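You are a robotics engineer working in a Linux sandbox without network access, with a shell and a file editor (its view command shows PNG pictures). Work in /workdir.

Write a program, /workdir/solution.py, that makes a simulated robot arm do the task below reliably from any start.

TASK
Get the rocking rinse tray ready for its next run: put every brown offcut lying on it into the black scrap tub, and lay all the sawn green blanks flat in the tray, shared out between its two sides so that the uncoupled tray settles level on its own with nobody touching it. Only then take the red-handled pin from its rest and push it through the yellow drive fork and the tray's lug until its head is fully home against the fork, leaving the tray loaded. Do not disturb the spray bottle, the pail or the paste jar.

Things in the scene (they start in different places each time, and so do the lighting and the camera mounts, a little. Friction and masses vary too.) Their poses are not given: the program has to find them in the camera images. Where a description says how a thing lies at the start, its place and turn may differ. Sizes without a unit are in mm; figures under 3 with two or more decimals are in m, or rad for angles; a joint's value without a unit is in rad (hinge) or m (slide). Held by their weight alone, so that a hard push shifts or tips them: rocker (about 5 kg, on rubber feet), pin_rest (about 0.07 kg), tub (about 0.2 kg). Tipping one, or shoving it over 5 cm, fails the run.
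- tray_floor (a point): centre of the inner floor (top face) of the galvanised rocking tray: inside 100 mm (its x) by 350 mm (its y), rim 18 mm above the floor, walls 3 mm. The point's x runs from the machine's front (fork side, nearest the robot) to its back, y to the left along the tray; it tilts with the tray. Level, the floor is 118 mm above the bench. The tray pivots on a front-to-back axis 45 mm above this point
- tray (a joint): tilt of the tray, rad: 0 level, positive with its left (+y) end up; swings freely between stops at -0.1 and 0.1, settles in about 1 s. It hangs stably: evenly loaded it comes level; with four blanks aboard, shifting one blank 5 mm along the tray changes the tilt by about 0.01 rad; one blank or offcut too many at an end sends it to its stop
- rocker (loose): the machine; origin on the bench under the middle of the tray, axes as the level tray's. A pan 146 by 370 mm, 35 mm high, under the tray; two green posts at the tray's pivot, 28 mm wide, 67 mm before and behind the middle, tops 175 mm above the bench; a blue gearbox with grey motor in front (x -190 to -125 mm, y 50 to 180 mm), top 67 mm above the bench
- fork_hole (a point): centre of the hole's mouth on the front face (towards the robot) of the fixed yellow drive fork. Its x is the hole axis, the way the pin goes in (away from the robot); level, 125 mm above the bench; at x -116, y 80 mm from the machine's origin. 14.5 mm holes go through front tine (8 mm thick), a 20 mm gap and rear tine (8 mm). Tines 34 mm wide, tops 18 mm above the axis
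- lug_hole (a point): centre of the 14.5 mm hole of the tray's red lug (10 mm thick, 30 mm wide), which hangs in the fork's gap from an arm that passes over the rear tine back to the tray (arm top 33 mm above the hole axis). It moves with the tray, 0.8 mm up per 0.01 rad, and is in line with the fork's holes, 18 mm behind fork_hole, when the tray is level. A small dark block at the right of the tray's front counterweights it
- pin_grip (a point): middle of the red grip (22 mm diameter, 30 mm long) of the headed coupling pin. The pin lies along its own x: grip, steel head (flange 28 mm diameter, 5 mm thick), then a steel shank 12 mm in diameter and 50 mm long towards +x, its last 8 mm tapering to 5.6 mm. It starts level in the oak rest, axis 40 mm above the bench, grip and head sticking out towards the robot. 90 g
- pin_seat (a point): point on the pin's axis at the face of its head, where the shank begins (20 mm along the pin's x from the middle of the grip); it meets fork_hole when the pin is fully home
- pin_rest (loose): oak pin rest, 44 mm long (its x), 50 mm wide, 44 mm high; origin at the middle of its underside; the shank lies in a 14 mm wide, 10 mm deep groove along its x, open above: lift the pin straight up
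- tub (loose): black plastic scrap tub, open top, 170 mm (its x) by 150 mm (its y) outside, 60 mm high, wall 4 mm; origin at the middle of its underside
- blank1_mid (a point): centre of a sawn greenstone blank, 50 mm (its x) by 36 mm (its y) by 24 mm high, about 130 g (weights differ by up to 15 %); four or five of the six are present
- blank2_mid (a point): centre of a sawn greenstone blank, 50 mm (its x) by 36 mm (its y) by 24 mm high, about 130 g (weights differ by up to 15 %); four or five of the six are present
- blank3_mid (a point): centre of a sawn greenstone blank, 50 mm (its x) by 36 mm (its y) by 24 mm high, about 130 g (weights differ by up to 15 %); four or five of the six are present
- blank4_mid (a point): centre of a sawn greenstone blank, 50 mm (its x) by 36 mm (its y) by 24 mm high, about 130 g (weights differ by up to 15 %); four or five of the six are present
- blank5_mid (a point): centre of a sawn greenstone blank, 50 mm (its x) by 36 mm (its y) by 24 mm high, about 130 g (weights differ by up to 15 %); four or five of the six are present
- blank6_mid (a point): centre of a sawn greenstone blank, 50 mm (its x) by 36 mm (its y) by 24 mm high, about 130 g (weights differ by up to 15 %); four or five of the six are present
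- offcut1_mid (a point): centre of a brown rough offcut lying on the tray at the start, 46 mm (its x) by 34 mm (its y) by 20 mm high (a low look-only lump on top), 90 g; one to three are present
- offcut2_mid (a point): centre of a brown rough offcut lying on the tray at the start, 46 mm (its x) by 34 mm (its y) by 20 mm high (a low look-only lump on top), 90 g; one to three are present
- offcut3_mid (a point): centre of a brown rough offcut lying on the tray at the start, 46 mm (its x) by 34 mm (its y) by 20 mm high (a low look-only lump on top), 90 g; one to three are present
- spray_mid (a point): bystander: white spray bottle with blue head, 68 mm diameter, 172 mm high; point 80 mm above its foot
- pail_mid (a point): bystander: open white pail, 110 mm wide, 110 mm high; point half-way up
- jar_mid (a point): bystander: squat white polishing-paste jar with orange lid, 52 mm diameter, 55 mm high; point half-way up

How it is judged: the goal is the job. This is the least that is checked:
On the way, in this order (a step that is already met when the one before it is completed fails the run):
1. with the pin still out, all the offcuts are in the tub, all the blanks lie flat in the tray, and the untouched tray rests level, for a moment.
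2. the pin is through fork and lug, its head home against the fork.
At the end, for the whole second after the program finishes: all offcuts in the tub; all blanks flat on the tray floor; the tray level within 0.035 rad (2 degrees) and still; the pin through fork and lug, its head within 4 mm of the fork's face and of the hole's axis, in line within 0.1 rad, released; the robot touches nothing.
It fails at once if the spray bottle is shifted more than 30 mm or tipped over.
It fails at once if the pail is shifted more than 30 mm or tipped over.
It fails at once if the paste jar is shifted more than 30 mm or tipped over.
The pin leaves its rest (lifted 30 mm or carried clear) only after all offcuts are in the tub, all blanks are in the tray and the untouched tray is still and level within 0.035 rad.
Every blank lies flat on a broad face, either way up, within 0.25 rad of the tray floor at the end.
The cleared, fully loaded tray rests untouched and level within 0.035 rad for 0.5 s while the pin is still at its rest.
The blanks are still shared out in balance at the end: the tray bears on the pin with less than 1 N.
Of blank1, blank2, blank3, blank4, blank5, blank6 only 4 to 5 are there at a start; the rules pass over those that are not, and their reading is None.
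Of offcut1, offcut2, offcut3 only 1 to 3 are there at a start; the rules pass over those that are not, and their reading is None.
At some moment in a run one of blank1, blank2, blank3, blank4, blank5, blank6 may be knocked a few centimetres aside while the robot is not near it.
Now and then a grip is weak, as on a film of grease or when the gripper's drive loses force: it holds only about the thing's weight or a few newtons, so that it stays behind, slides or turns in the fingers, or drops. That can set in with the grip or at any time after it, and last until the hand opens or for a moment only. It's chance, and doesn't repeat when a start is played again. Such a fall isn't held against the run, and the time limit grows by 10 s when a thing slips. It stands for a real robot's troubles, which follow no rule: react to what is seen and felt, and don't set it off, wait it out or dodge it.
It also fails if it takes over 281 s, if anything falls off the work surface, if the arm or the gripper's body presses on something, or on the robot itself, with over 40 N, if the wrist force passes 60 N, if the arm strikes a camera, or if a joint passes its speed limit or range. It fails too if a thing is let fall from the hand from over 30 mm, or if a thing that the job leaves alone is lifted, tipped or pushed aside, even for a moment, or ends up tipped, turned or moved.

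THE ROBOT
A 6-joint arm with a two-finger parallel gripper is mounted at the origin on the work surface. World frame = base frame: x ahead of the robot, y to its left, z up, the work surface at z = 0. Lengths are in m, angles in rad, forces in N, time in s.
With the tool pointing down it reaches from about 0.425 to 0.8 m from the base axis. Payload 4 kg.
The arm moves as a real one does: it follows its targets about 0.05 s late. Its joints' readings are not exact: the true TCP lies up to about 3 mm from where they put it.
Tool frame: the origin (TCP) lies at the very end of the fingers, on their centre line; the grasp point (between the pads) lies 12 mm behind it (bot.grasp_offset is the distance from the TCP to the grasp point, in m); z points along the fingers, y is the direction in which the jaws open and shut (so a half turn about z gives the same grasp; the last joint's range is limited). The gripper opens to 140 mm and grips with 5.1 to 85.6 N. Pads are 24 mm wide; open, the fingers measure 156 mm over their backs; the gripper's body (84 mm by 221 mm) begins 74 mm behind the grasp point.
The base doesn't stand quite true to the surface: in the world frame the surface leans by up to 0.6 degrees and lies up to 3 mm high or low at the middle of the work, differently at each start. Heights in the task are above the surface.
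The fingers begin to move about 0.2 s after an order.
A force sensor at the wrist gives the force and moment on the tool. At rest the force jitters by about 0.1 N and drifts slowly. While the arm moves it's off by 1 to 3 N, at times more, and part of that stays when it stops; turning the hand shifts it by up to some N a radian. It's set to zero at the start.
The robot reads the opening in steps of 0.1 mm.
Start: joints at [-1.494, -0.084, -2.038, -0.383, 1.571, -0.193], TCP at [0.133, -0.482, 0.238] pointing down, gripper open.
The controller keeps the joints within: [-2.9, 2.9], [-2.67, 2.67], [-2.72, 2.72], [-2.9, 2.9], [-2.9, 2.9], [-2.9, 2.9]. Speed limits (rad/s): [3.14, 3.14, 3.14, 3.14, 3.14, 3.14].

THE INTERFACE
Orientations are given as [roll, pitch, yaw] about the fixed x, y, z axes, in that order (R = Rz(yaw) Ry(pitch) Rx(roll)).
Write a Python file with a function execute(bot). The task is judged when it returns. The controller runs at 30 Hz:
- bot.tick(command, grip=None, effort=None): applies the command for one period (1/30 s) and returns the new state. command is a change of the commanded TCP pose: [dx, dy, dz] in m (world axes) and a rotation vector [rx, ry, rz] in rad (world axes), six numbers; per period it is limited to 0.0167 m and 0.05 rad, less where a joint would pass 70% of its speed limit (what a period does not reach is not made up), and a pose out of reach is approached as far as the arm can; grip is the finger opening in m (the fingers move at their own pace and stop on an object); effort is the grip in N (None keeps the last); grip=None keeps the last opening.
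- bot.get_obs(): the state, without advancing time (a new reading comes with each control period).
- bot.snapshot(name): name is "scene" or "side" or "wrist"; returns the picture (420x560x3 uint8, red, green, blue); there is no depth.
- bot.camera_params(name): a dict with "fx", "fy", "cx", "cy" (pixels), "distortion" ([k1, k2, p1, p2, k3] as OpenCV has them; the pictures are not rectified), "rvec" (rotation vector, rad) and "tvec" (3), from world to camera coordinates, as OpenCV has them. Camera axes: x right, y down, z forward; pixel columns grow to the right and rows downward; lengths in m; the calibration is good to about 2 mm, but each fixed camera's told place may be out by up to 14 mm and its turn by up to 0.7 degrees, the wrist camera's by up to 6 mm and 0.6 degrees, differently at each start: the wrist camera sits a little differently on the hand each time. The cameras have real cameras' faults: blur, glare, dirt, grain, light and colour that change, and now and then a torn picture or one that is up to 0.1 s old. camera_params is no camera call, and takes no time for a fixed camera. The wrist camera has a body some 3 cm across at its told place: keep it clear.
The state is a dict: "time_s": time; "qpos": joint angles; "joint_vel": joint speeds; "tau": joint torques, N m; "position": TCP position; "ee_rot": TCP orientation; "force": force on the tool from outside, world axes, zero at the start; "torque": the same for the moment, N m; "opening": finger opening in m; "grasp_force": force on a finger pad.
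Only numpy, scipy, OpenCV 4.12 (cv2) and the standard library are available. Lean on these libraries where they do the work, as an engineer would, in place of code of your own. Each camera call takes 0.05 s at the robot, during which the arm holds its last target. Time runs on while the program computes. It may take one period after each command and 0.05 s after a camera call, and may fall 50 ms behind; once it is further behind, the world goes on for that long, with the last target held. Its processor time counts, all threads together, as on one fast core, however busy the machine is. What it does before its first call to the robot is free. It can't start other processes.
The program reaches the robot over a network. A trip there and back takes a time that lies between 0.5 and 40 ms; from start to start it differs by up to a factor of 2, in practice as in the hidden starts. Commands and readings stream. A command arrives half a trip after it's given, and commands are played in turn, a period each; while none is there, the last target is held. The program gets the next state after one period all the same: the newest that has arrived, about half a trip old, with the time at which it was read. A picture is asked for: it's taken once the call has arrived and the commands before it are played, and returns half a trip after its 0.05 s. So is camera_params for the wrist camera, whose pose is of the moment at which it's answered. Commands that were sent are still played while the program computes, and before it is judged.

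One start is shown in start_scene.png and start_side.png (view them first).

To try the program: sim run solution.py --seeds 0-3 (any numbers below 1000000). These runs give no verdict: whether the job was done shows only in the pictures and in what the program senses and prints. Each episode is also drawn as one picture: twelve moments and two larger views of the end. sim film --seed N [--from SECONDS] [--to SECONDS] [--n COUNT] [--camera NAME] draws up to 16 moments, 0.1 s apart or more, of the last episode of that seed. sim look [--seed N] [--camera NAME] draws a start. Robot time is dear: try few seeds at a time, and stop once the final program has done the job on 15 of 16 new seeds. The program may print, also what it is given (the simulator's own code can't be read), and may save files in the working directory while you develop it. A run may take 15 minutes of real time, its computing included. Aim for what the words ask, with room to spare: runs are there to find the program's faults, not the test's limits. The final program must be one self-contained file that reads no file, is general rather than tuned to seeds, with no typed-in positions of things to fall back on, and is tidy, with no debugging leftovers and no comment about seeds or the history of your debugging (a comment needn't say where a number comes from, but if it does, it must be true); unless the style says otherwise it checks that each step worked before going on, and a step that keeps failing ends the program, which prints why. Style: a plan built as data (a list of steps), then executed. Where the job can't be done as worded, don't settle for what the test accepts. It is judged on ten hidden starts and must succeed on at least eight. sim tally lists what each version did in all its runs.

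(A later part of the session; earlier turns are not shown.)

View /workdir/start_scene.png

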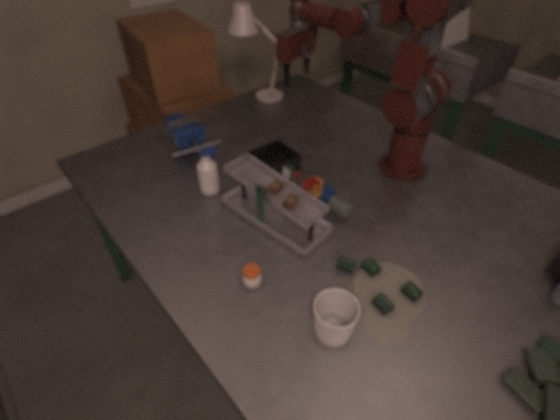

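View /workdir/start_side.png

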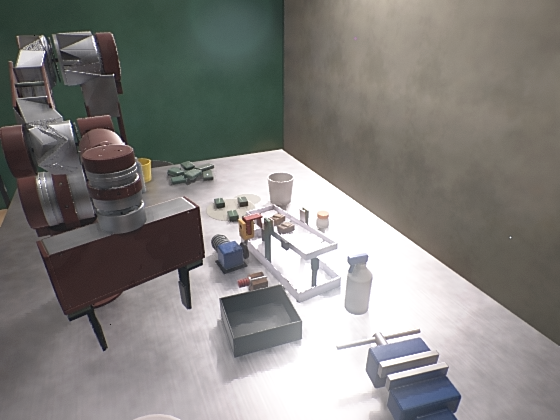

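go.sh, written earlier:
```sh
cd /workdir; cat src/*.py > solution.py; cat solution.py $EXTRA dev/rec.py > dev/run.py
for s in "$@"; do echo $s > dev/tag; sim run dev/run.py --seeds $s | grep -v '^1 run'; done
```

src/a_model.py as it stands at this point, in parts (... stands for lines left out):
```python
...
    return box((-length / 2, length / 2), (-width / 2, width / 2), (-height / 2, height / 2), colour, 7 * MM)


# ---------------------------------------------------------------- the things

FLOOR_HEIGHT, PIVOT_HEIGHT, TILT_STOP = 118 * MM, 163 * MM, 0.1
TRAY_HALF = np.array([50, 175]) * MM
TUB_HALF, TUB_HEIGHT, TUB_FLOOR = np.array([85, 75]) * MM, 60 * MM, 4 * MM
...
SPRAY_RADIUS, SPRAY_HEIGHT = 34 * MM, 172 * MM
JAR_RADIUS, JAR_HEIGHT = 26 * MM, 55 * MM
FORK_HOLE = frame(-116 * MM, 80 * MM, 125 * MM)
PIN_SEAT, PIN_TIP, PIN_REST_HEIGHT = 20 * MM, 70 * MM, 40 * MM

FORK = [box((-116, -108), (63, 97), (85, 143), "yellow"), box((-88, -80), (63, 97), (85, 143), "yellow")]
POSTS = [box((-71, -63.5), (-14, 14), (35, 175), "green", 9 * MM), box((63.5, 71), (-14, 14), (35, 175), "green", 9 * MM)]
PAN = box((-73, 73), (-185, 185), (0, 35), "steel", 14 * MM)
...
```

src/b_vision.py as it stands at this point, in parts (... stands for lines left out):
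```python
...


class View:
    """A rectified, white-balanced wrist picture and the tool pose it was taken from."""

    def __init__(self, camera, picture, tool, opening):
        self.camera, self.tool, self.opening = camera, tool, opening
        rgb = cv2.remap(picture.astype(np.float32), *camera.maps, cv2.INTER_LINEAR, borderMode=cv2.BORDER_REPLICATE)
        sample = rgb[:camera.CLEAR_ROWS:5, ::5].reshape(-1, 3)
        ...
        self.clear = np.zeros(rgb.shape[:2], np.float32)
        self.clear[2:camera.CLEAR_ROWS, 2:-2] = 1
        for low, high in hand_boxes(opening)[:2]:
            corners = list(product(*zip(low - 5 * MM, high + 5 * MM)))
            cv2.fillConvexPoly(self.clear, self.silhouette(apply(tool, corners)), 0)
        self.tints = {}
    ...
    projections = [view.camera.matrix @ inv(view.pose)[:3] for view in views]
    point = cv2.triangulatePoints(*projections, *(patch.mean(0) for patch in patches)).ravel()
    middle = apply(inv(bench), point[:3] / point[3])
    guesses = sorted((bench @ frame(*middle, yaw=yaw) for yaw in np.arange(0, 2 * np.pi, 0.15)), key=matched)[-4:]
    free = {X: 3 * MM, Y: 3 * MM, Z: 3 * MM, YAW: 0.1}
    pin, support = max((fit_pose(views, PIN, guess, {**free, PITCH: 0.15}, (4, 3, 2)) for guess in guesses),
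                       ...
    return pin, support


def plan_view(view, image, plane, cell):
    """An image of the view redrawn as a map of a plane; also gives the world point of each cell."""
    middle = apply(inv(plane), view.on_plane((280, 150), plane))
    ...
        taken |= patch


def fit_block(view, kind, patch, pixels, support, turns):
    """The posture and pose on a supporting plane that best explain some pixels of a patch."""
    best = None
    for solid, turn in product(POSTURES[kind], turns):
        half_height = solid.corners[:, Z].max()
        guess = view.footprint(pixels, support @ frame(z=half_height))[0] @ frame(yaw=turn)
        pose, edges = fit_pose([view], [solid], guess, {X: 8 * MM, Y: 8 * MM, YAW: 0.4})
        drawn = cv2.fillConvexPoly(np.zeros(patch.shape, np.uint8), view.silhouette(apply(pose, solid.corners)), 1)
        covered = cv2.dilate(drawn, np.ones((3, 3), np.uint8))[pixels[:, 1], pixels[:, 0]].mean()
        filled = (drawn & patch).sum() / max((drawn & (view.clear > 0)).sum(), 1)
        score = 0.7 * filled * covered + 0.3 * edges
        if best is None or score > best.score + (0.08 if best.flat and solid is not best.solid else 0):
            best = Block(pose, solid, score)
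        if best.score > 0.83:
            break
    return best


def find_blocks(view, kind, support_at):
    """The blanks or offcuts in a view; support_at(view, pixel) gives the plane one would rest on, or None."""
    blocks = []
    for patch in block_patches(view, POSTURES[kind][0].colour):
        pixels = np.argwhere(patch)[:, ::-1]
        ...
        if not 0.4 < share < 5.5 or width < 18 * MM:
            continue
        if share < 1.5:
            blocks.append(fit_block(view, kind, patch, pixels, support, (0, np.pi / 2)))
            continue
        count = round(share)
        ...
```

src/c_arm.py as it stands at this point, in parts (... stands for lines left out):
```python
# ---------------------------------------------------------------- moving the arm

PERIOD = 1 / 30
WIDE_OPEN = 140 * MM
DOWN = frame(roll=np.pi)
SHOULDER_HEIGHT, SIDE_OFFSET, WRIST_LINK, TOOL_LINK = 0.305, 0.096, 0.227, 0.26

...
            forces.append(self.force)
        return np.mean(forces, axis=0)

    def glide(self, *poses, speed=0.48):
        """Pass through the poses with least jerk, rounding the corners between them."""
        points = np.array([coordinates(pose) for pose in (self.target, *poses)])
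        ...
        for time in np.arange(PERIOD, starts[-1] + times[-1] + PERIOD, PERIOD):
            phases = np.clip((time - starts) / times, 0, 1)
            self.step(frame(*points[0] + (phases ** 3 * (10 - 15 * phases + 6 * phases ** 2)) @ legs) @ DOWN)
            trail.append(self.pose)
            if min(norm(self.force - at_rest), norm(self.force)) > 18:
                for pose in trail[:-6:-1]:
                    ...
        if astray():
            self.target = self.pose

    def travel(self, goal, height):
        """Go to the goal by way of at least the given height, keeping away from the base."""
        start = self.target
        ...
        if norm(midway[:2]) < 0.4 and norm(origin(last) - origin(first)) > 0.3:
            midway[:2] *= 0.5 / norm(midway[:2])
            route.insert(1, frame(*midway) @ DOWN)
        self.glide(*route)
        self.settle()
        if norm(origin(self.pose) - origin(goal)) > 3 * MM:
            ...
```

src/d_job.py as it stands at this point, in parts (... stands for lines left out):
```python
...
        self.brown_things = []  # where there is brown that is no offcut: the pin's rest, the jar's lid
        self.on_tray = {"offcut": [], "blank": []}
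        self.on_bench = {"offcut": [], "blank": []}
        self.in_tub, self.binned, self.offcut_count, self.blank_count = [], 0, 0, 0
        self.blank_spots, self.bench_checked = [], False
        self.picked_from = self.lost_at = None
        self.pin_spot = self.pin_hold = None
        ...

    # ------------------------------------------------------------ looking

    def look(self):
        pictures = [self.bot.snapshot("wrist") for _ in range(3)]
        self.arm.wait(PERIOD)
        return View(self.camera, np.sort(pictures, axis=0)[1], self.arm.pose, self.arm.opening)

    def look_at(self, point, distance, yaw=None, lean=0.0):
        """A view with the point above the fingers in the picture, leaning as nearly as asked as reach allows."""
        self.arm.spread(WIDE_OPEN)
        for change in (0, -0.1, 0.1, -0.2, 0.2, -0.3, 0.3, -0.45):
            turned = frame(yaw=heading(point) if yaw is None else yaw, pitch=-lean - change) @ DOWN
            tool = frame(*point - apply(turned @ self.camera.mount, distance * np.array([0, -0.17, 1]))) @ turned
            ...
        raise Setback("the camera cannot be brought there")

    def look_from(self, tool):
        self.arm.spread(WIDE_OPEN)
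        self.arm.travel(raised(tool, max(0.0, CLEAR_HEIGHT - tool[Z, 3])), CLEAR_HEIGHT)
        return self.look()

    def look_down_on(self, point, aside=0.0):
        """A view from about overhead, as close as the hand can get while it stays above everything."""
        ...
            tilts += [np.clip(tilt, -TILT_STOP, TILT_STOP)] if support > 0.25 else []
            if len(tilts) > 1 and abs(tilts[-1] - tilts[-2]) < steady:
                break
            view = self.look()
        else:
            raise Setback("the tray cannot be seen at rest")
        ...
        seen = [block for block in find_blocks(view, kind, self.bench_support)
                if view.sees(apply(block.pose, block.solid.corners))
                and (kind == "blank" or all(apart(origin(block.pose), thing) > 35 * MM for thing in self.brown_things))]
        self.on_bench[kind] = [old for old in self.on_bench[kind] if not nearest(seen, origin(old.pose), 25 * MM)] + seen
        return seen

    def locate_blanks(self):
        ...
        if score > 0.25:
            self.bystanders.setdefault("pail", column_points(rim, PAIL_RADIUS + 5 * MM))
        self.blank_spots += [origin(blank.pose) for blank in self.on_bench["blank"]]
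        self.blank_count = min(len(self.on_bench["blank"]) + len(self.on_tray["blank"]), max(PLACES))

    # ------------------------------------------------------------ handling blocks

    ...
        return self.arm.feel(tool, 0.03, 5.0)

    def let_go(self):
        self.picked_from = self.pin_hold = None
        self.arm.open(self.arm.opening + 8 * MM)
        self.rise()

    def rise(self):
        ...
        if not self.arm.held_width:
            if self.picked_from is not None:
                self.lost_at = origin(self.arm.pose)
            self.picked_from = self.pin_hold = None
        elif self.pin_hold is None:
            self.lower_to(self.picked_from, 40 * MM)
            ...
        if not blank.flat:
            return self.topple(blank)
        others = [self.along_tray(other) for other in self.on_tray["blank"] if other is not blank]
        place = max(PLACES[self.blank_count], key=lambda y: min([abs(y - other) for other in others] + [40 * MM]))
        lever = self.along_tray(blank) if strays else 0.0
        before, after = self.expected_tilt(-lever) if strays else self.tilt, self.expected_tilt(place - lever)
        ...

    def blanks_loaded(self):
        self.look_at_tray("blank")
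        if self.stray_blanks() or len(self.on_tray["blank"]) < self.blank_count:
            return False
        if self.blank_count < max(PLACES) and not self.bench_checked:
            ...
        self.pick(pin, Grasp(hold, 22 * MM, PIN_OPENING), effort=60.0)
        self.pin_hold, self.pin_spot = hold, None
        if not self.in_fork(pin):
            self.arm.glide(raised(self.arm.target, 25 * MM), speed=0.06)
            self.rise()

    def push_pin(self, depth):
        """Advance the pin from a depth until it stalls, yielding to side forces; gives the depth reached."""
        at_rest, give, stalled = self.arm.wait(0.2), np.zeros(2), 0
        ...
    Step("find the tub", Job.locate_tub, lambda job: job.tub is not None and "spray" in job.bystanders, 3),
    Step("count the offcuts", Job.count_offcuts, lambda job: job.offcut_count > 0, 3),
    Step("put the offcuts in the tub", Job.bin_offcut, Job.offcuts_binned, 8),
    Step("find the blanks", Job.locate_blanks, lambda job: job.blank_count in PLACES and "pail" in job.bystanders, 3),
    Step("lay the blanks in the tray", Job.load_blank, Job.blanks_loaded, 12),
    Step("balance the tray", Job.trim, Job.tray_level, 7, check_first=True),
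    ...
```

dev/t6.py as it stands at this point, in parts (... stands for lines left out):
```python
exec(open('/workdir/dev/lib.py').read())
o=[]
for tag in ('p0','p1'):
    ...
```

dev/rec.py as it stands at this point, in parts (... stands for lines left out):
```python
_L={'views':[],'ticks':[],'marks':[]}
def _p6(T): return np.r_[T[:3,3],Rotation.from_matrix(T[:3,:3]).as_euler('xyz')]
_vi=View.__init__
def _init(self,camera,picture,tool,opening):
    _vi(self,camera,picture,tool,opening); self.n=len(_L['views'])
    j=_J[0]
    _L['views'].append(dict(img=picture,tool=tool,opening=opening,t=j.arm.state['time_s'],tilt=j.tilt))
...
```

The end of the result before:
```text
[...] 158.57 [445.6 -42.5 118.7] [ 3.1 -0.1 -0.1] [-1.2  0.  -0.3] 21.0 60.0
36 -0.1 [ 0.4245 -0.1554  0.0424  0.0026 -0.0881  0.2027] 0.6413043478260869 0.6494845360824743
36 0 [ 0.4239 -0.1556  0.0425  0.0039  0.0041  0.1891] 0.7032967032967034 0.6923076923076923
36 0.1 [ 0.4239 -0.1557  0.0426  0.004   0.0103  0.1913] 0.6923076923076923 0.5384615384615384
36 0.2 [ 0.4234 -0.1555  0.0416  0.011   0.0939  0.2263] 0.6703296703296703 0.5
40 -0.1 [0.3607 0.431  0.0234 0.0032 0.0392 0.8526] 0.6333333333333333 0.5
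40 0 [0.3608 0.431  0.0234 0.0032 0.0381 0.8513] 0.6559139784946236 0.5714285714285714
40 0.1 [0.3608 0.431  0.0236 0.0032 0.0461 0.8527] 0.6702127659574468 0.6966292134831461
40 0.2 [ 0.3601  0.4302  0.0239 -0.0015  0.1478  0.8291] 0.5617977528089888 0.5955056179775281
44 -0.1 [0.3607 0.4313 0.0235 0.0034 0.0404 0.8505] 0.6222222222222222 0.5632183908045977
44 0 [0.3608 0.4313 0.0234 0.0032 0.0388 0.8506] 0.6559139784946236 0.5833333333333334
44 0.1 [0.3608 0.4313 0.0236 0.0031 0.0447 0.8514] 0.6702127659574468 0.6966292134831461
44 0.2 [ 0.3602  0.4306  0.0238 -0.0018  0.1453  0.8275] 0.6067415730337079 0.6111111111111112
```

```bash
cd /workdir; python3 - <<'E'
exec(open('dev/ed.py').read())
with F('a_model.py') as f:
    f.r("\n\n# ---------------------------------------------------------------- the things",'''

def top_face(solid):
    corners = solid.corners.copy()
    corners[:, Z] = corners[:, Z].clip(corners[:, Z].max() - 1 * MM)
    return Solid(corners, solid.colour, 7 * MM)


# ---------------------------------------------------------------- the things''')
    f.r("HUES = {","TOP_FACES = {solid: top_face(solid) for solids in POSTURES.values() for solid in solids}\nHUES = {")
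    f.r("PIN_SEAT, PIN_TIP, PIN_REST_HEIGHT = 20 * MM, 70 * MM, 40 * MM\n","PIN_SEAT, PIN_TIP, PIN_REST_HEIGHT = 20 * MM, 70 * MM, 40 * MM\nPIN_POSTURES = [(PIN_REST_HEIGHT, 0.0), (17.5 * MM, 0.188)]  # height and pitch: in its rest; on its head and shank\n")
with F('b_vision.py') as f:
    f.between("def fit_block","def find_blocks",'''def fit_block(view, kind, patch, pixels, support, turns):
    """The posture and pose on a supporting plane that best explain some pixels of a patch."""
    def fitted(solid, shown, turn):
        guess = view.footprint(pixels, support @ frame(z=solid.corners[:, Z].max() + shown.corners[:, Z].mean()))[0]
        guess = guess @ frame(z=-shown.corners[:, Z].mean(), yaw=turn)
        pose, edges = fit_pose([view], [shown], guess, {X: 8 * MM, Y: 8 * MM, YAW: 0.4})
        drawn = cv2.fillConvexPoly(np.zeros(patch.shape, np.uint8), view.silhouette(apply(pose, shown.corners)), 1)
        covered = cv2.dilate(drawn, np.ones((3, 3), np.uint8))[pixels[:, 1], pixels[:, 0]].mean()
        filled = np.count_nonzero(drawn & patch) / max(np.count_nonzero(drawn * view.clear), 1)
        return Block(pose, solid, 0.7 * filled * covered + 0.3 * edges)

    def best_of(solids):  # a block's sides may show its colour or only mirror their surroundings
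        return max((fitted(solid, shown, turn) for solid in solids for shown in (solid, TOP_FACES[solid])
                    for turn in turns), key=lambda block: block.score)

    flat = best_of(POSTURES[kind][:1])
    standing = best_of(POSTURES[kind][1:]) if flat.score < 0.75 else flat
    return standing if standing.score > flat.score + 0.08 else flat


''')
    f.r("support, (0, np.pi / 2)))","support, (0,) if length > 1.2 * width else (0, np.pi / 2)))")
    f.between("    guesses = sorted((bench","def plan_view",'''    postures = [posture for posture in PIN_POSTURES if abs(posture[0] - middle[Z]) < 5 * MM]
    height, pitch = postures[0] if postures else (middle[Z], 0.0)
    free = {X: 3 * MM, Y: 3 * MM, YAW: 0.1, **({Z: 0.5 * MM} if postures else {Z: 3 * MM, PITCH: 0.2})}
    guesses = [bench @ frame(*middle[:2], height, pitch=pitch, yaw=yaw) for yaw in np.arange(0, 2 * np.pi, 0.12)]
    return max((fit_pose(views, PIN, guess, free, (4, 3, 2)) for guess in sorted(guesses, key=matched)[-4:]),
               key=lambda fit: fit[1])


def fit_held_pin(view, expected):
    """The pose of the pin between the fingers, where it can slide and droop, and the support for it."""
    free = {X: 2 * MM, Y: 0.3 * MM, Z: 1.5 * MM, PITCH: 0.2}
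    return max((fit_pose([view], PIN, expected @ frame(pitch=pitch), free, (4, 3, 2, 2))
                for pitch in np.arange(-0.1, 0.55, 0.1)), key=lambda fit: fit[1])


''')
    f.r("tool, opening):\n        self.camera, self.tool","tool, opening, margin):\n        self.camera, self.tool")
    f.r("low - 5 * MM, high + 5 * MM","low - margin, high + margin")
    f.r('''pose it was taken from."""''','''pose it was taken from.

    The fingers, grown by the margin, are left out of the clear part of the picture.
    """''')
with F('c_arm.py') as f:
    f.between("    def glide(","            trail.append",'''    def glide(self, *poses, speed=0.46, open_above=np.inf):
        """Pass smoothly through the poses, rounding the corners; opens the fingers wide above a given height."""
        points = np.array([coordinates(pose) for pose in (self.target, *poses)])
        steps = np.zeros((BLEND, 6))
        for leg in np.diff(points, axis=0):
            if norm(leg) > 1e-5:
                cruise = max(norm(leg[:3]) / speed, norm(leg[3:]) / 1.35) / PERIOD
                paces = np.convolve(np.ones(int(cruise) + 1), np.hanning(RAMP + 2)[1:-1])
                steps = np.vstack([steps, np.zeros((len(paces) - BLEND, 6))])
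                steps[-len(paces):] += np.outer(paces / paces.sum(), leg)
        at_rest, trail = self.force, [self.pose]
        for point in points[0] + np.cumsum(steps[steps.any(axis=1)], axis=0):
            if self.pose[Z, 3] > open_above:
                self.spread(WIDE_OPEN)
            self.step(frame(*point) @ DOWN)
''')
    f.r("PERIOD = 1 / 30\n","PERIOD = 1 / 30\nRAMP, BLEND = 19, 12  # periods spent getting up to speed, and shared by two legs of a move\n")
    f.r("def travel(self, goal, height):","def travel(self, goal, height, open_above=np.inf):")
    f.r("self.glide(*route)","self.glide(*route, open_above=open_above)")
with F('d_job.py') as f:
    f.r("def look(self):","def look(self, margin=5 * MM):");f.r("self.arm.pose, self.arm.opening)","self.arm.pose, self.arm.opening, margin)")
    f.r('''reach allows."""
        self.arm.spread(WIDE_OPEN)
''','''reach allows."""
''')
    f.r('''        self.arm.spread(WIDE_OPEN)
        self.arm.travel(raised(tool, max(0.0, CLEAR_HEIGHT - tool[Z, 3])), CLEAR_HEIGHT)''','''        open_above = np.inf if self.arm.held_width else CLEAR_HEIGHT - 20 * MM
        self.arm.travel(raised(tool, max(0.0, CLEAR_HEIGHT - tool[Z, 3])), CLEAR_HEIGHT, open_above)''')
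    f.r('''        self.arm.open(self.arm.opening + 8 * MM)
        self.rise()
''','''        self.arm.open(self.arm.opening + 8 * MM)
''')
    f.r("self.in_tub, self.binned, self.offcut_count, self.blank_count = [], 0, 0, 0\n","self.in_tub, self.binned, self.offcut_count = [], 0, 0\n        self.blank_count, self.places = min(PLACES), None  # the count is of those known for certain\n")
    f.r('''        self.on_bench[kind] = [old for old in self.on_bench[kind] if not nearest(seen, origin(old.pose), 25 * MM)] + seen
''','''        known = self.on_bench[kind]
        newcomers = [block for block in seen if not nearest(known, origin(block.pose), 25 * MM)]
        unseen = [block for block in known if not nearest(seen, origin(block.pose), 25 * MM)]
        self.on_bench[kind] = seen + [block for block in unseen  # but for any that was knocked to a new place
                                      if not (view.sees(origin(block.pose)) and nearest(newcomers, origin(block.pose), 0.1))]
        if kind == "blank":
            self.blank_count = int(np.clip(len(seen) + len(self.on_tray[kind]), self.blank_count, max(PLACES)))
''')
    f.r('''        self.blank_count = min(len(self.on_bench["blank"]) + len(self.on_tray["blank"]), max(PLACES))
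''','''        self.places = PLACES.get(min(len(self.on_bench["blank"]) + len(self.on_tray["blank"]), max(PLACES)), self.places)
''')
    f.r("job.blank_count in PLACES and","job.places is not None and")
    f.r("place = max(PLACES[self.blank_count], key","places = max(self.places, PLACES[self.blank_count], key=len)\n        place = max(places, key")
    f.between('''        if self.stray_blanks() or''',"    def trim",'''        loaded = len(self.on_tray["blank"])
        if self.stray_blanks() or loaded < self.blank_count:
            return False
        if loaded < max(PLACES) and not self.on_bench["blank"] and not self.bench_checked:
            self.bench_checked = True
            self.locate_blanks()
        return loaded == max(PLACES) or not self.on_bench["blank"]

''')
    f.r('''speed=0.06)
            self.rise()
''','''speed=0.06)
''')
    f.r('''            self.look()
            self.arm.feel(self.pin_at(start)''','''            self.check_hold()
            self.arm.feel(self.pin_at(start)''')
    f.r('''            self.picked_from = self.pin_hold = None
            self.rise()
            return''','''            self.picked_from = self.pin_hold = None
            return''')
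    f.r("    def push_pin",'''    def check_hold(self):
        """See how the pin sits in the fingers; if it has turned or slid, move the hand to make up for that."""
        expected = self.arm.pose @ inv(self.pin_hold)
        pin, support = fit_held_pin(self.look(margin=-3.5 * MM), expected)
        shift = inv(expected) @ pin
        print('HELD', shift[:3, 3], shift[Z, X], support)
        if support > 0.25 and norm(apply(shift, (PIN_TIP, 0, 0)) - (PIN_TIP, 0, 0)) > 3.5 * MM:
            self.pin_hold = inv(shift) @ self.pin_hold
            if not reachable(expected @ self.pin_hold):
                self.lay_pin_down()
                raise Setback("the pin turned in the fingers")
            self.arm.glide(expected @ self.pin_hold)
            self.arm.settle()

    def push_pin''')
E
sed -i 's/picture,tool,opening)/picture,tool,opening,margin)/' dev/rec.py; sed -i "s/L\['v'\]=lambda i:View(\(.*\))$/L['v']=lambda i,m=.005:View(\1,m)/" dev/lib.py
python3 - <<'E'
exec(open('/workdir/dev/lib.py').read())
L=load(0);hold=frame(x=1.5*MM)@DOWN@frame(z=.0115)
for i in (38,42,46,50):
    v=L['v'](i,-.0035);g=v.tool@inv(hold);p,s=fit_held_pin(v,g);print(p6(inv(g)@p),s)
v=L['v'](32);t=time.time();print([(b.size[2],b.score) for b in find_blocks(v,'blank',lambda *a:tray_pose(L['machine'],.006))],time.time()-t)
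E
time bash dev/go.sh 1 4; cat data/r1.txt data/r4.txt | grep -v measure_tilt
```

```text
[-0.0002  0.0001 -0.0002  0.      0.2619  0.    ] 0.37254901960784315
[-0.0013  0.0001  0.0001  0.      0.1741  0.    ] 0.33962264150943394
[-0.0012  0.0001  0.0005 -0.      0.1627 -0.    ] 0.3018867924528302
[-0.0013  0.0001  0.0002 -0.      0.1667 -0.    ] 0.3018867924528302
[(np.float64(0.024), np.float64(0.9058510638297872)), (np.float64(0.024), np.float64(0.922514071294559)), (np.float64(0.024), np.float64(0.9117624521072796)), (np.float64(0.024), np.float64(0.9138039215686273))] 0.0985269546508789
seed 1: ran (159.95 s, 5.01 s of it while the program computed)
  peaks (forces smoothed over 0.04 s; joint_speed as a share of its limit): {'wrist_N': 9.79, 'joint_speed': 0.56}
  printed:
      6.6 s  find the machine: done
     13.8 s  calibrate the wrist camera: done
     13.8 s  find the tub: done
     15.9 s  count the offcuts: done
     54.7 s  put the offcuts in the tub: done
     58.2 s  find the blanks: done
    129.8 s  lay the blanks in the tray: done
    139.2 s  balance the tray: done
    147.2 s  take the pin: done
    HELD [-0.0008  0.     -0.0001] 0.12939371746327089 0.2222222222222222
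    INS -0.0004564943470585362 True [-0.0005 -0.0014 -0.0014]
    HOME [-0.001  -0.0003  0.    ] 0.5454545454545454
    158.5 s  push the pin home: done
seed 1 drawn, picture: /workdir/pics/film_12_1.png
seed 4: ran (125.53 s, 4.5 s of it while the program computed)
  peaks (forces smoothed over 0.04 s; joint_speed as a share of its limit): {'wrist_N': 3.6, 'joint_speed': 0.54}
  printed:
      6.6 s  find the machine: done
     13.4 s  calibrate the wrist camera: done
     13.4 s  find the tub: done
     15.4 s  count the offcuts: done
     41.9 s  put the offcuts in the tub: done
     45.3 s  find the blanks: done
     90.2 s  lay the blanks in the tray: there is no room for the fingers
     94.1 s  lay the blanks in the tray: there is no room for the fingers
     98.0 s  lay the blanks in the tray: there is no room for the fingers
    102.0 s  lay the blanks in the tray: there is no room for the fingers
    106.0 s  lay the blanks in the tray: there is no room for the fingers
    110.0 s  lay the blanks in the tray: there is no room for the fingers
    113.9 s  lay the blanks in the tray: there is no room for the fingers
    117.9 s  lay the blanks in the tray: there is no room for the fingers
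    121.8 s  lay the blanks in the tray: there is no room for the fingers
    Stopped: could not lay the blanks in the tray: there is no room for the fingers.
seed 4 drawn, picture: /workdir/pics/film_13_4.png
   6.6 v2 find_machine (array([ 0.6241, -0.0105,  0.0005,  0.    ,  0.    ,  0.136 ]), 0.0553, 0.77)
  13.8 v5 fit_mount (array([ 0.6279, -0.0161,  0.0007,  0.0006,  0.0073,  0.1308]), 0.0535, 0.64)
  13.8 v5 find_tub (array([ 0.3785, -0.4403,  0.0027,  0.    ,  0.    ,  0.    ]), 0.79)
  13.8 v5 find_tub (array([ 0.559 , -0.6218,  0.0014,  0.    ,  0.    ,  2.9671]), 0.36)
  15.9 v7 find_blocks 620,65 y80 h20 s0.89 | 646,-127 y-114 h20 s0.81 | 618,-25 y-10 h20 s0.89
  26.6 v8 find_blocks 380,-471 y-426 h20 s0.93
  28.8 v10 find_blocks 645,-125 y-114 h20 s0.81 | 618,-24 y-9 h20 s0.90
  39.9 v11 find_blocks 380,-471 y-431 h20 s0.95 | 379,-412 y-373 h20 s0.95
  42.1 v13 find_blocks 619,-27 y-10 h20 s0.88
  52.3 v14 find_blocks 380,-471 y-420 h20 s0.95 | 341,-439 y-383 h20 s0.90 | 379,-412 y-361 h20 s0.95
  54.7 v16 find_blocks 
  58.2 v18 find_blocks 551,338 y361 h24 s0.85 | 604,343 y359 h24 s0.79 | 504,491 y519 h50 s0.72
  58.2 v18 find_blocks 493,499 y529 h24 s0.87 | 550,337 y360 h24 s0.84 | 606,343 y358 h24 s0.74 | 442,266 y304 h24 s0.88 | 465,367 y401 h24 s0.82
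  58.2 v18 find_pail (array([0.7506, 0.3097, 0.1097]), 0.68)
  60.4 v19 find_blocks 492,500 y529 h24 s0.86 | 550,337 y360 h24 s0.80 | 605,342 y358 h24 s0.80
  72.3 v21 find_blocks 613,102 y123 h24 s0.84
  74.2 v22 find_blocks 444,265 y317 h24 s0.88 | 466,367 y414 h24 s0.77
  86.5 v24 find_blocks 613,107 y124 h24 s0.94 | 644,-150 y-135 h24 s0.93
  88.6 v25 find_blocks 550,337 y360 h24 s0.92 | 605,342 y358 h24 s0.88 | 467,366 y400 h24 s0.77
 101.0 v27 find_blocks 613,102 y123 h24 s0.87 | 645,-154 y-136 h24 s0.93 | 620,51 y72 h24 s0.92
 103.1 v28 find_blocks 551,338 y374 h24 s0.86 | 606,344 y373 h24 s0.85
 115.2 v30 find_blocks 613,107 y124 h24 s0.92 | 644,-150 y-135 h24 s0.93 | 620,56 y72 h24 s0.96 | 638,-99 y-84 h24 s0.96
 117.3 v31 find_blocks 548,337 y358 h24 s0.84
 129.8 v33 find_blocks 613,106 y124 h24 s0.92 | 626,2 y19 h24 s0.93 | 644,-151 y-135 h24 s0.95 | 620,55 y72 h24 s0.94 | 638,-100 y-84 h24 s0.95
 130.6 v35 find_blocks 613,106 y124 h24 s0.92 | 626,2 y19 h24 s0.92 | 644,-151 y-135 h24 s0.95 | 620,55 y72 h24 s0.94 | 638,-100 y-84 h24 s0.94
 139.2 v37 find_blocks 613,107 y124 h24 s0.94 | 643,-157 y-141 h24 s0.92 | 626,2 y19 h24 s0.92 | 620,55 y72 h24 s0.94 | 638,-99 y-83 h24 s0.93
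 142.2 v39 fit_pin (array([ 0.4494, -0.1958,  0.0423, -0.0002,  0.0073,  0.0247]), np.float64(0.040184481135887413), np.float64(0.5934065934065934))
   6.6 v2 find_machine (array([ 0.6659,  0.0322,  0.0004,  0.    ,  0.    , -0.1207]), -0.094, 0.68)
  13.4 v5 fit_mount (array([ 0.6657,  0.031 ,  0.0048, -0.0021,  0.003 , -0.129 ]), -0.0988, 0.68)
  13.4 v5 find_tub (array([ 0.5249, -0.425 ,  0.006 ,  0.    ,  0.    ,  0.    ]), 0.79)
  13.4 v5 find_tub (array([ 0.5268, -0.4237,  0.006 ,  0.    ,  0.    ,  0.    ]), 0.6)
  15.4 v7 find_blocks 689,159 y134 h20 s0.84 | 673,43 y16 h20 s0.81
  26.1 v8 find_blocks 449,-362 y-401 h20 s0.68 | 525,-459 y-486 h20 s0.83
  28.6 v10 find_blocks 689,159 y134 h20 s0.81
  39.5 v11 find_blocks 527,-395 y-423 h20 s0.87 | 525,-459 y-487 h20 s0.85
  41.9 v13 find_blocks 
  45.3 v15 find_blocks 579,397 y352 h24 s0.85 | 483,309 y252 h24 s0.91 | 584,281 y237 h24 s0.88
  45.3 v15 find_blocks 481,309 y251 h24 s0.89 | 419,490 y423 h24 s0.88 | 576,396 y350 h24 s0.87 | 583,280 y236 h24 s0.83
  45.3 v15 find_pail (array([0.6807, 0.3277, 0.1142]), 0.55)
  47.1 v16 find_blocks 483,314 y257 h24 s0.79 | 575,396 y350 h24 s0.82 | 421,490 y423 h24 s0.95 | 584,279 y235 h24 s0.75
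  59.4 v18 find_blocks 680,146 y120 h24 s0.87
  61.2 v19 find_blocks 483,308 y265 h24 s0.94 | 583,279 y250 h24 s0.89
  73.1 v21 find_blocks 649,-88 y-120 h24 s0.90 | 681,149 y120 h24 s0.91
  75.1 v22 find_blocks 576,396 y354 h24 s0.92 | 583,281 y241 h24 s0.87
  88.4 v24 find_blocks 674,93 y66 h24 s0.88 | 680,146 y120 h24 s0.91 | 649,-90 y-120 h24 s0.89
  90.2 v25 find_blocks 584,280 y250 h24 s0.89
  92.3 v27 find_blocks 674,93 y66 h24 s0.91 | 680,146 y120 h24 s0.90 | 649,-90 y-120 h24 s0.88
  94.1 v28 find_blocks 584,280 y250 h24 s0.90
  96.3 v30 find_blocks 674,93 y66 h24 s0.91 | 680,146 y120 h24 s0.92 | 649,-90 y-120 h24 s0.88
  98.0 v31 find_blocks 584,280 y250 h24 s0.90
 100.2 v33 find_blocks 674,93 y66 h24 s0.90 | 680,146 y120 h24 s0.91 | 649,-90 y-120 h24 s0.88
 102.0 v34 find_blocks 584,280 y250 h24 s0.90
 104.2 v36 find_blocks 674,93 y66 h24 s0.91 | 680,146 y120 h24 s0.90 | 649,-90 y-120 h24 s0.88
 106.0 v37 find_blocks 584,280 y250 h24 s0.92
 108.2 v39 find_blocks 674,93 y66 h24 s0.90 | 680,146 y120 h24 s0.90 | 649,-90 y-120 h24 s0.88
 110.0 v40 find_blocks 584,280 y250 h24 s0.91
 112.1 v42 find_blocks 674,93 y66 h24 s0.90 | 680,146 y120 h24 s0.92 | 649,-90 y-120 h24 s0.88
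 113.9 v43 find_blocks 584,280 y250 h24 s0.89
 116.1 v45 find_blocks 674,93 y66 h24 s0.90 | 680,146 y120 h24 s0.92 | 649,-90 y-120 h24 s0.88
 117.9 v46 find_blocks 584,280 y250 h24 s0.90
 120.0 v48 find_blocks 674,93 y66 h24 s0.90 | 680,146 y120 h24 s0.90 | 649,-90 y-120 h24 s0.88
 121.8 v49 find_blocks 584,280 y250 h24 s0.92
 123.9 v51 find_blocks 674,93 y66 h24 s0.90 | 680,146 y120 h24 s0.92 | 649,-90 y-120 h24 s0.88

real	7m43.566s
user	0m0.099s
sys	0m0.041s
```

View /workdir/pics/film_12_1.png

```bash
cd /workdir; grep measure_tilt data/r1.txt | awk '{print $1,$4,$5}' | tr '\n' ' '; python3 - <<'E'
exec(open('/workdir/dev/lib.py').read())
L=load(1);t=L['views'][40]['t'];ticks(L,t+1.2,t+6,4)
hold=frame(x=1.5*MM)@DOWN@frame(z=.0115);v=L['v'](40,-.0035);g=v.tool@inv(hold)
for pt in np.arange(-.1,.3,.05): p,s=fit_pose([v],PIN,g@frame(pitch=pt),{X: 2 * MM, Y: 0.3 * MM, Z: 1.5 * MM, PITCH: 0.2},(4,3,2,2));print(pt,p6(inv(g)@p),s)
o=[draw(v,[(PIN,g)],4)[400:1300,600:1200]]
v.rgb*=(.5+.5*v.clear[...,None]);o.append(draw(v,[],4)[400:1300,600:1200])
L=load(4);o+=[draw(L['v'](25),[],2)[:,400:]]
mont(o,'dev/a.png',3,.9)
E
```

View /workdir/dev/a.png

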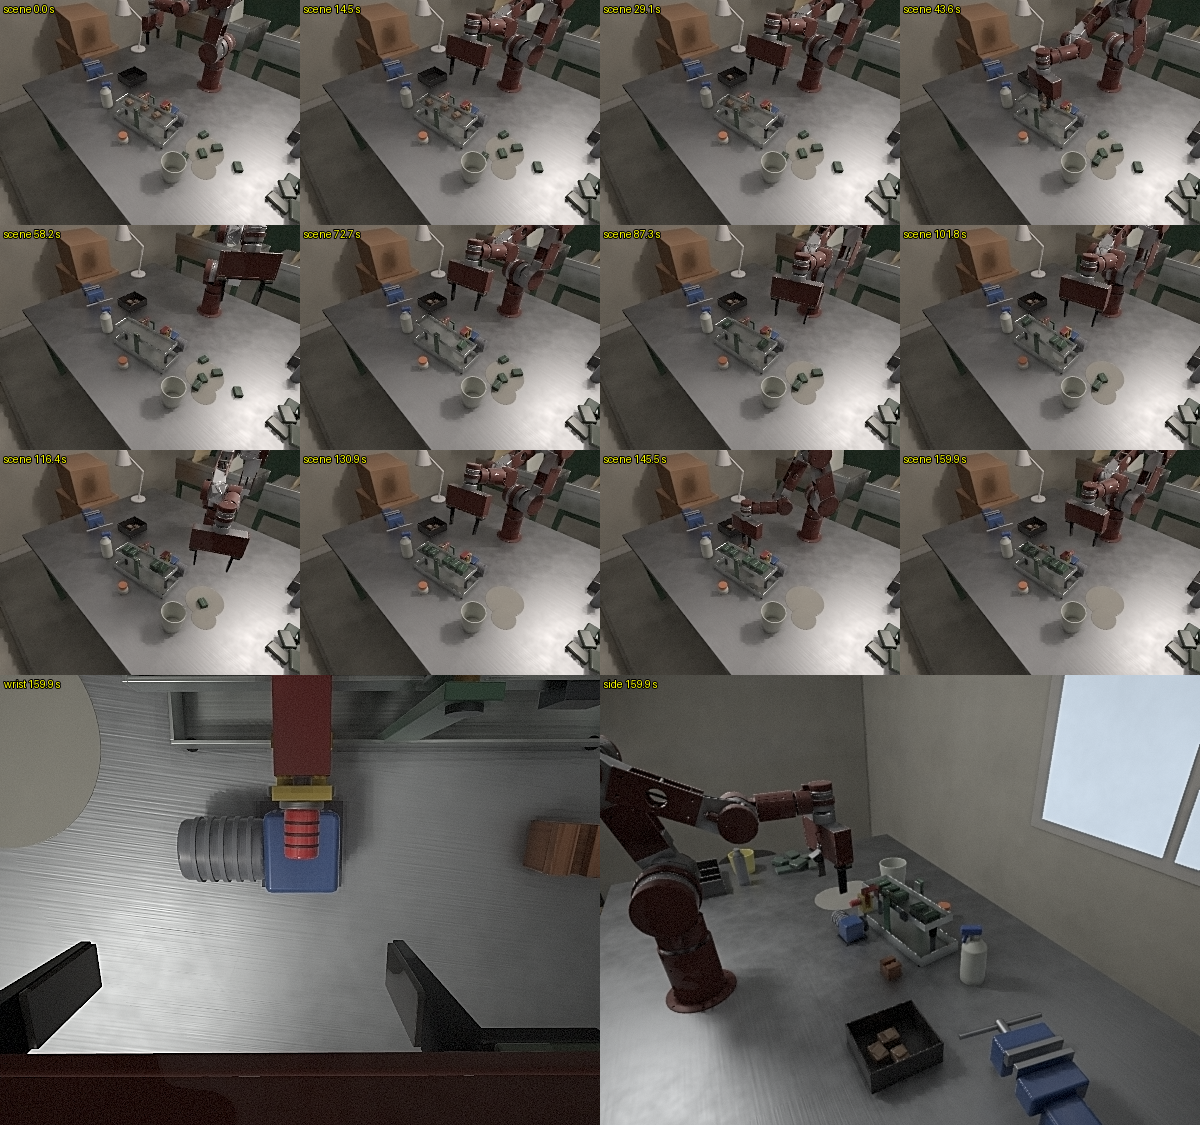

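```text
15.6 [0.0526 0.6431] 15.9 [0.0531 0.6403] 28.6 [0.0968 0.662 28.8 [0.097 0.6597] 41.9 [0.0063 0.6737] 42.1 [0.0068 0.6481] 54.4 [-0.0002 0.6787] 54.7 [0.0002 0.6901] 72.1 [-0.1096 0.6989] 72.3 [-0.1097 0.6904] 86.3 [0.0018 0.6807] 86.5 [0.0019 0.669 100.8 [-0.1091 0.6947] 101.0 [-0.1093 0.6912] 115.0 [0.0155 0.6762] 115.2 [0.0167 0.6655] 129.5 [-0.0118 0.6821] 129.8 [-0.0123 0.6871] 130.3 [-0.0123 0.6823] 130.6 [-0.0123 0.6934] 139.0 [-0.0012 0.6989] 139.2 [-0.0007 0.6888] 151.09 [431.5  38.6 115.6] [ 0.2  0.2 -0.1] [ 0.5  2.2 -0.7] 21.3 58.8
151.22 [431.7  38.7 115.6] [-0.1  0.1 -0.1] [ 0.2  1.9 -0.3] 21.3 58.8
151.36 [432.8  38.8 115.6] [-0.3  0.1  0.1] [ 0.7  1.7 -0.5] 21.3 58.8
151.49 [433.8  38.9 115.6] [-0.3  0.1  0.1] [ 0.6  2.3 -0.6] 21.3 58.8
151.62 [434.9  39.1 115.6] [-0.3  0.1 -0. ] [ 0.4  2.2 -0.6] 21.3 58.8
151.76 [435.9  39.2 115.6] [-0.3  0.1 -0. ] [ 0.6  1.8 -0.8] 21.3 58.8
151.89 [437.   39.4 115.6] [-0.3  0.1 -0. ] [ 0.4  1.8 -0.9] 21.3 58.8
152.03 [438.   39.5 115.6] [-0.3  0.1 -0. ] [ 0.8  1.9 -0.3] 21.3 58.8
152.16 [439.1  39.6 115.6] [-0.3  0.1 -0. ] [ 0.4  1.8 -0.1] 21.3 58.8
152.29 [440.1  39.8 115.6] [-0.3  0.  -0. ] [ 0.3  2.1 -0.4] 21.3 58.8
152.43 [441.2  39.9 115.5] [-0.3 -0.1 -0.1] [-0.   1.2 -0.6] 21.3 58.7
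152.56 [442.2  40.  115.5] [-0.3 -0.3 -0.1] [-0.   0.6 -0.8] 21.3 58.7
152.69 [443.1  40.2 115.5] [-0.3 -0.5 -0.1] [-0.5 -0.1 -1.2] 21.3 58.7
152.82 [444.   40.3 115.5] [-0.3 -0.7 -0. ] [ 0.3 -0.5 -1.2] 21.3 58.7
152.96 [445.8  40.4 115.5] [-0.8 -0.7  0.1] [-0.4 -2.  -0.8] 21.3 58.6
153.09 [448.3  40.5 115.5] [-0.7 -0.6  0.1] [ 0.3 -1.8 -1.4] 21.3 58.6
153.22 [450.7  40.6 115.5] [-0.7 -0.3  0.1] [ 0.5 -2.  -1.8] 21.3 58.6
153.36 [453.1  40.6 115.5] [-0.7 -0.   0.1] [-0.3 -2.5 -1.3] 21.3 58.6
153.49 [455.6  40.7 115.4] [-0.7  0.3  0. ] [-0.3 -1.6 -0.8] 21.3 58.6
153.62 [457.9  40.8 115.4] [-0.7  0.4  0. ] [ 0.1 -1.1 -1.1] 21.3 58.7
153.76 [460.5  41.  115.4] [-0.7  0.6  0.1] [ 0.6  0.1 -0.5] 21.3 58.7
153.89 [463.1  41.4 115.4] [-0.7  0.6  0.1] [ 0.5  0.3 -0.4] 21.3 58.7
154.03 [465.7  41.7 115.4] [-0.7  0.6  0.1] [ 0.2  0.3 -0.6] 21.3 58.7
154.16 [468.2  42.  115.3] [-0.7  0.6  0.1] [-0.3  1.2 -0.2] 21.3 58.7
154.29 [470.7  42.4 115.3] [-0.8  0.6 -0.1] [-0.1  1.5 -0.4] 21.3 58.7
154.43 [473.2  42.7 115.3] [-1.   0.3 -0.2] [ 0.3  1.2 -1.1] 21.3 58.7
154.56 [475.8  43.  115.3] [-0.9  0.2 -0.1] [-0.2  1.4 -0.1] 21.3 58.7
154.69 [478.3  43.4 115.3] [-0.9  0.2 -0.1] [-0.1  2.1 -0.2] 21.3 58.8
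154.82 [480.8  43.7 115.3] [-0.9  0.2 -0.1] [-0.2  1.8 -1. ] 21.3 58.8
154.96 [482.2  43.9 115.2] [-0.1  0.2 -0. ] [ 0.6  1.8 -0.2] 21.3 58.8
155.09 [483.3  44.  115.2] [-0.4  0.2 -0.1] [ 0.8  1.9 -0.4] 21.3 58.8
155.22 [484.3  44.2 115.2] [-0.3  0.1  0. ] [ 0.6  2.1 -0.5] 21.3 58.8
155.36 [485.3  44.3 115.2] [-0.8 -0.  -0.5] [-2.7  2.   0. ] 21.3 58.7
155.49 [485.9  44.4 115.2] [-1.3 -0.1 -1.1] [-6.7  1.2  1. ] 21.3 58.7
155.62 [486.1  44.4 115.2] [-1.5 -0.2 -1.4] [-8.7  1.3  2.1] 21.3 58.7
155.76 [486.2  44.4 115.3] [-1.5 -0.2 -1.4] [-9.1  1.2  2.4] 21.3 58.7
-0.1 [-0.0007  0.0001  0.     -0.     -0.136   0.    ] 0.2222222222222222
-0.05 [-0.0007  0.0001  0.0001 -0.     -0.1319  0.    ] 0.2222222222222222
0.0 [-0.0004  0.0001  0.0003 -0.      0.0456  0.    ] 0.20754716981132076
0.05000000000000002 [-0.0004  0.      0.0002  0.      0.0538  0.    ] 0.20754716981132076
0.1 [-0.0005  0.      0.0001  0.      0.0586  0.    ] 0.20754716981132076
0.15 [-0.0008 -0.0001 -0.0002 -0.      0.0872 -0.    ] 0.18867924528301888
0.20000000000000004 [-0.001  -0.0001 -0.0002  0.      0.1044 -0.    ] 0.18867924528301888
0.25 [ 0.0003  0.     -0.      0.      0.1868  0.    ] 0.17647058823529413
```

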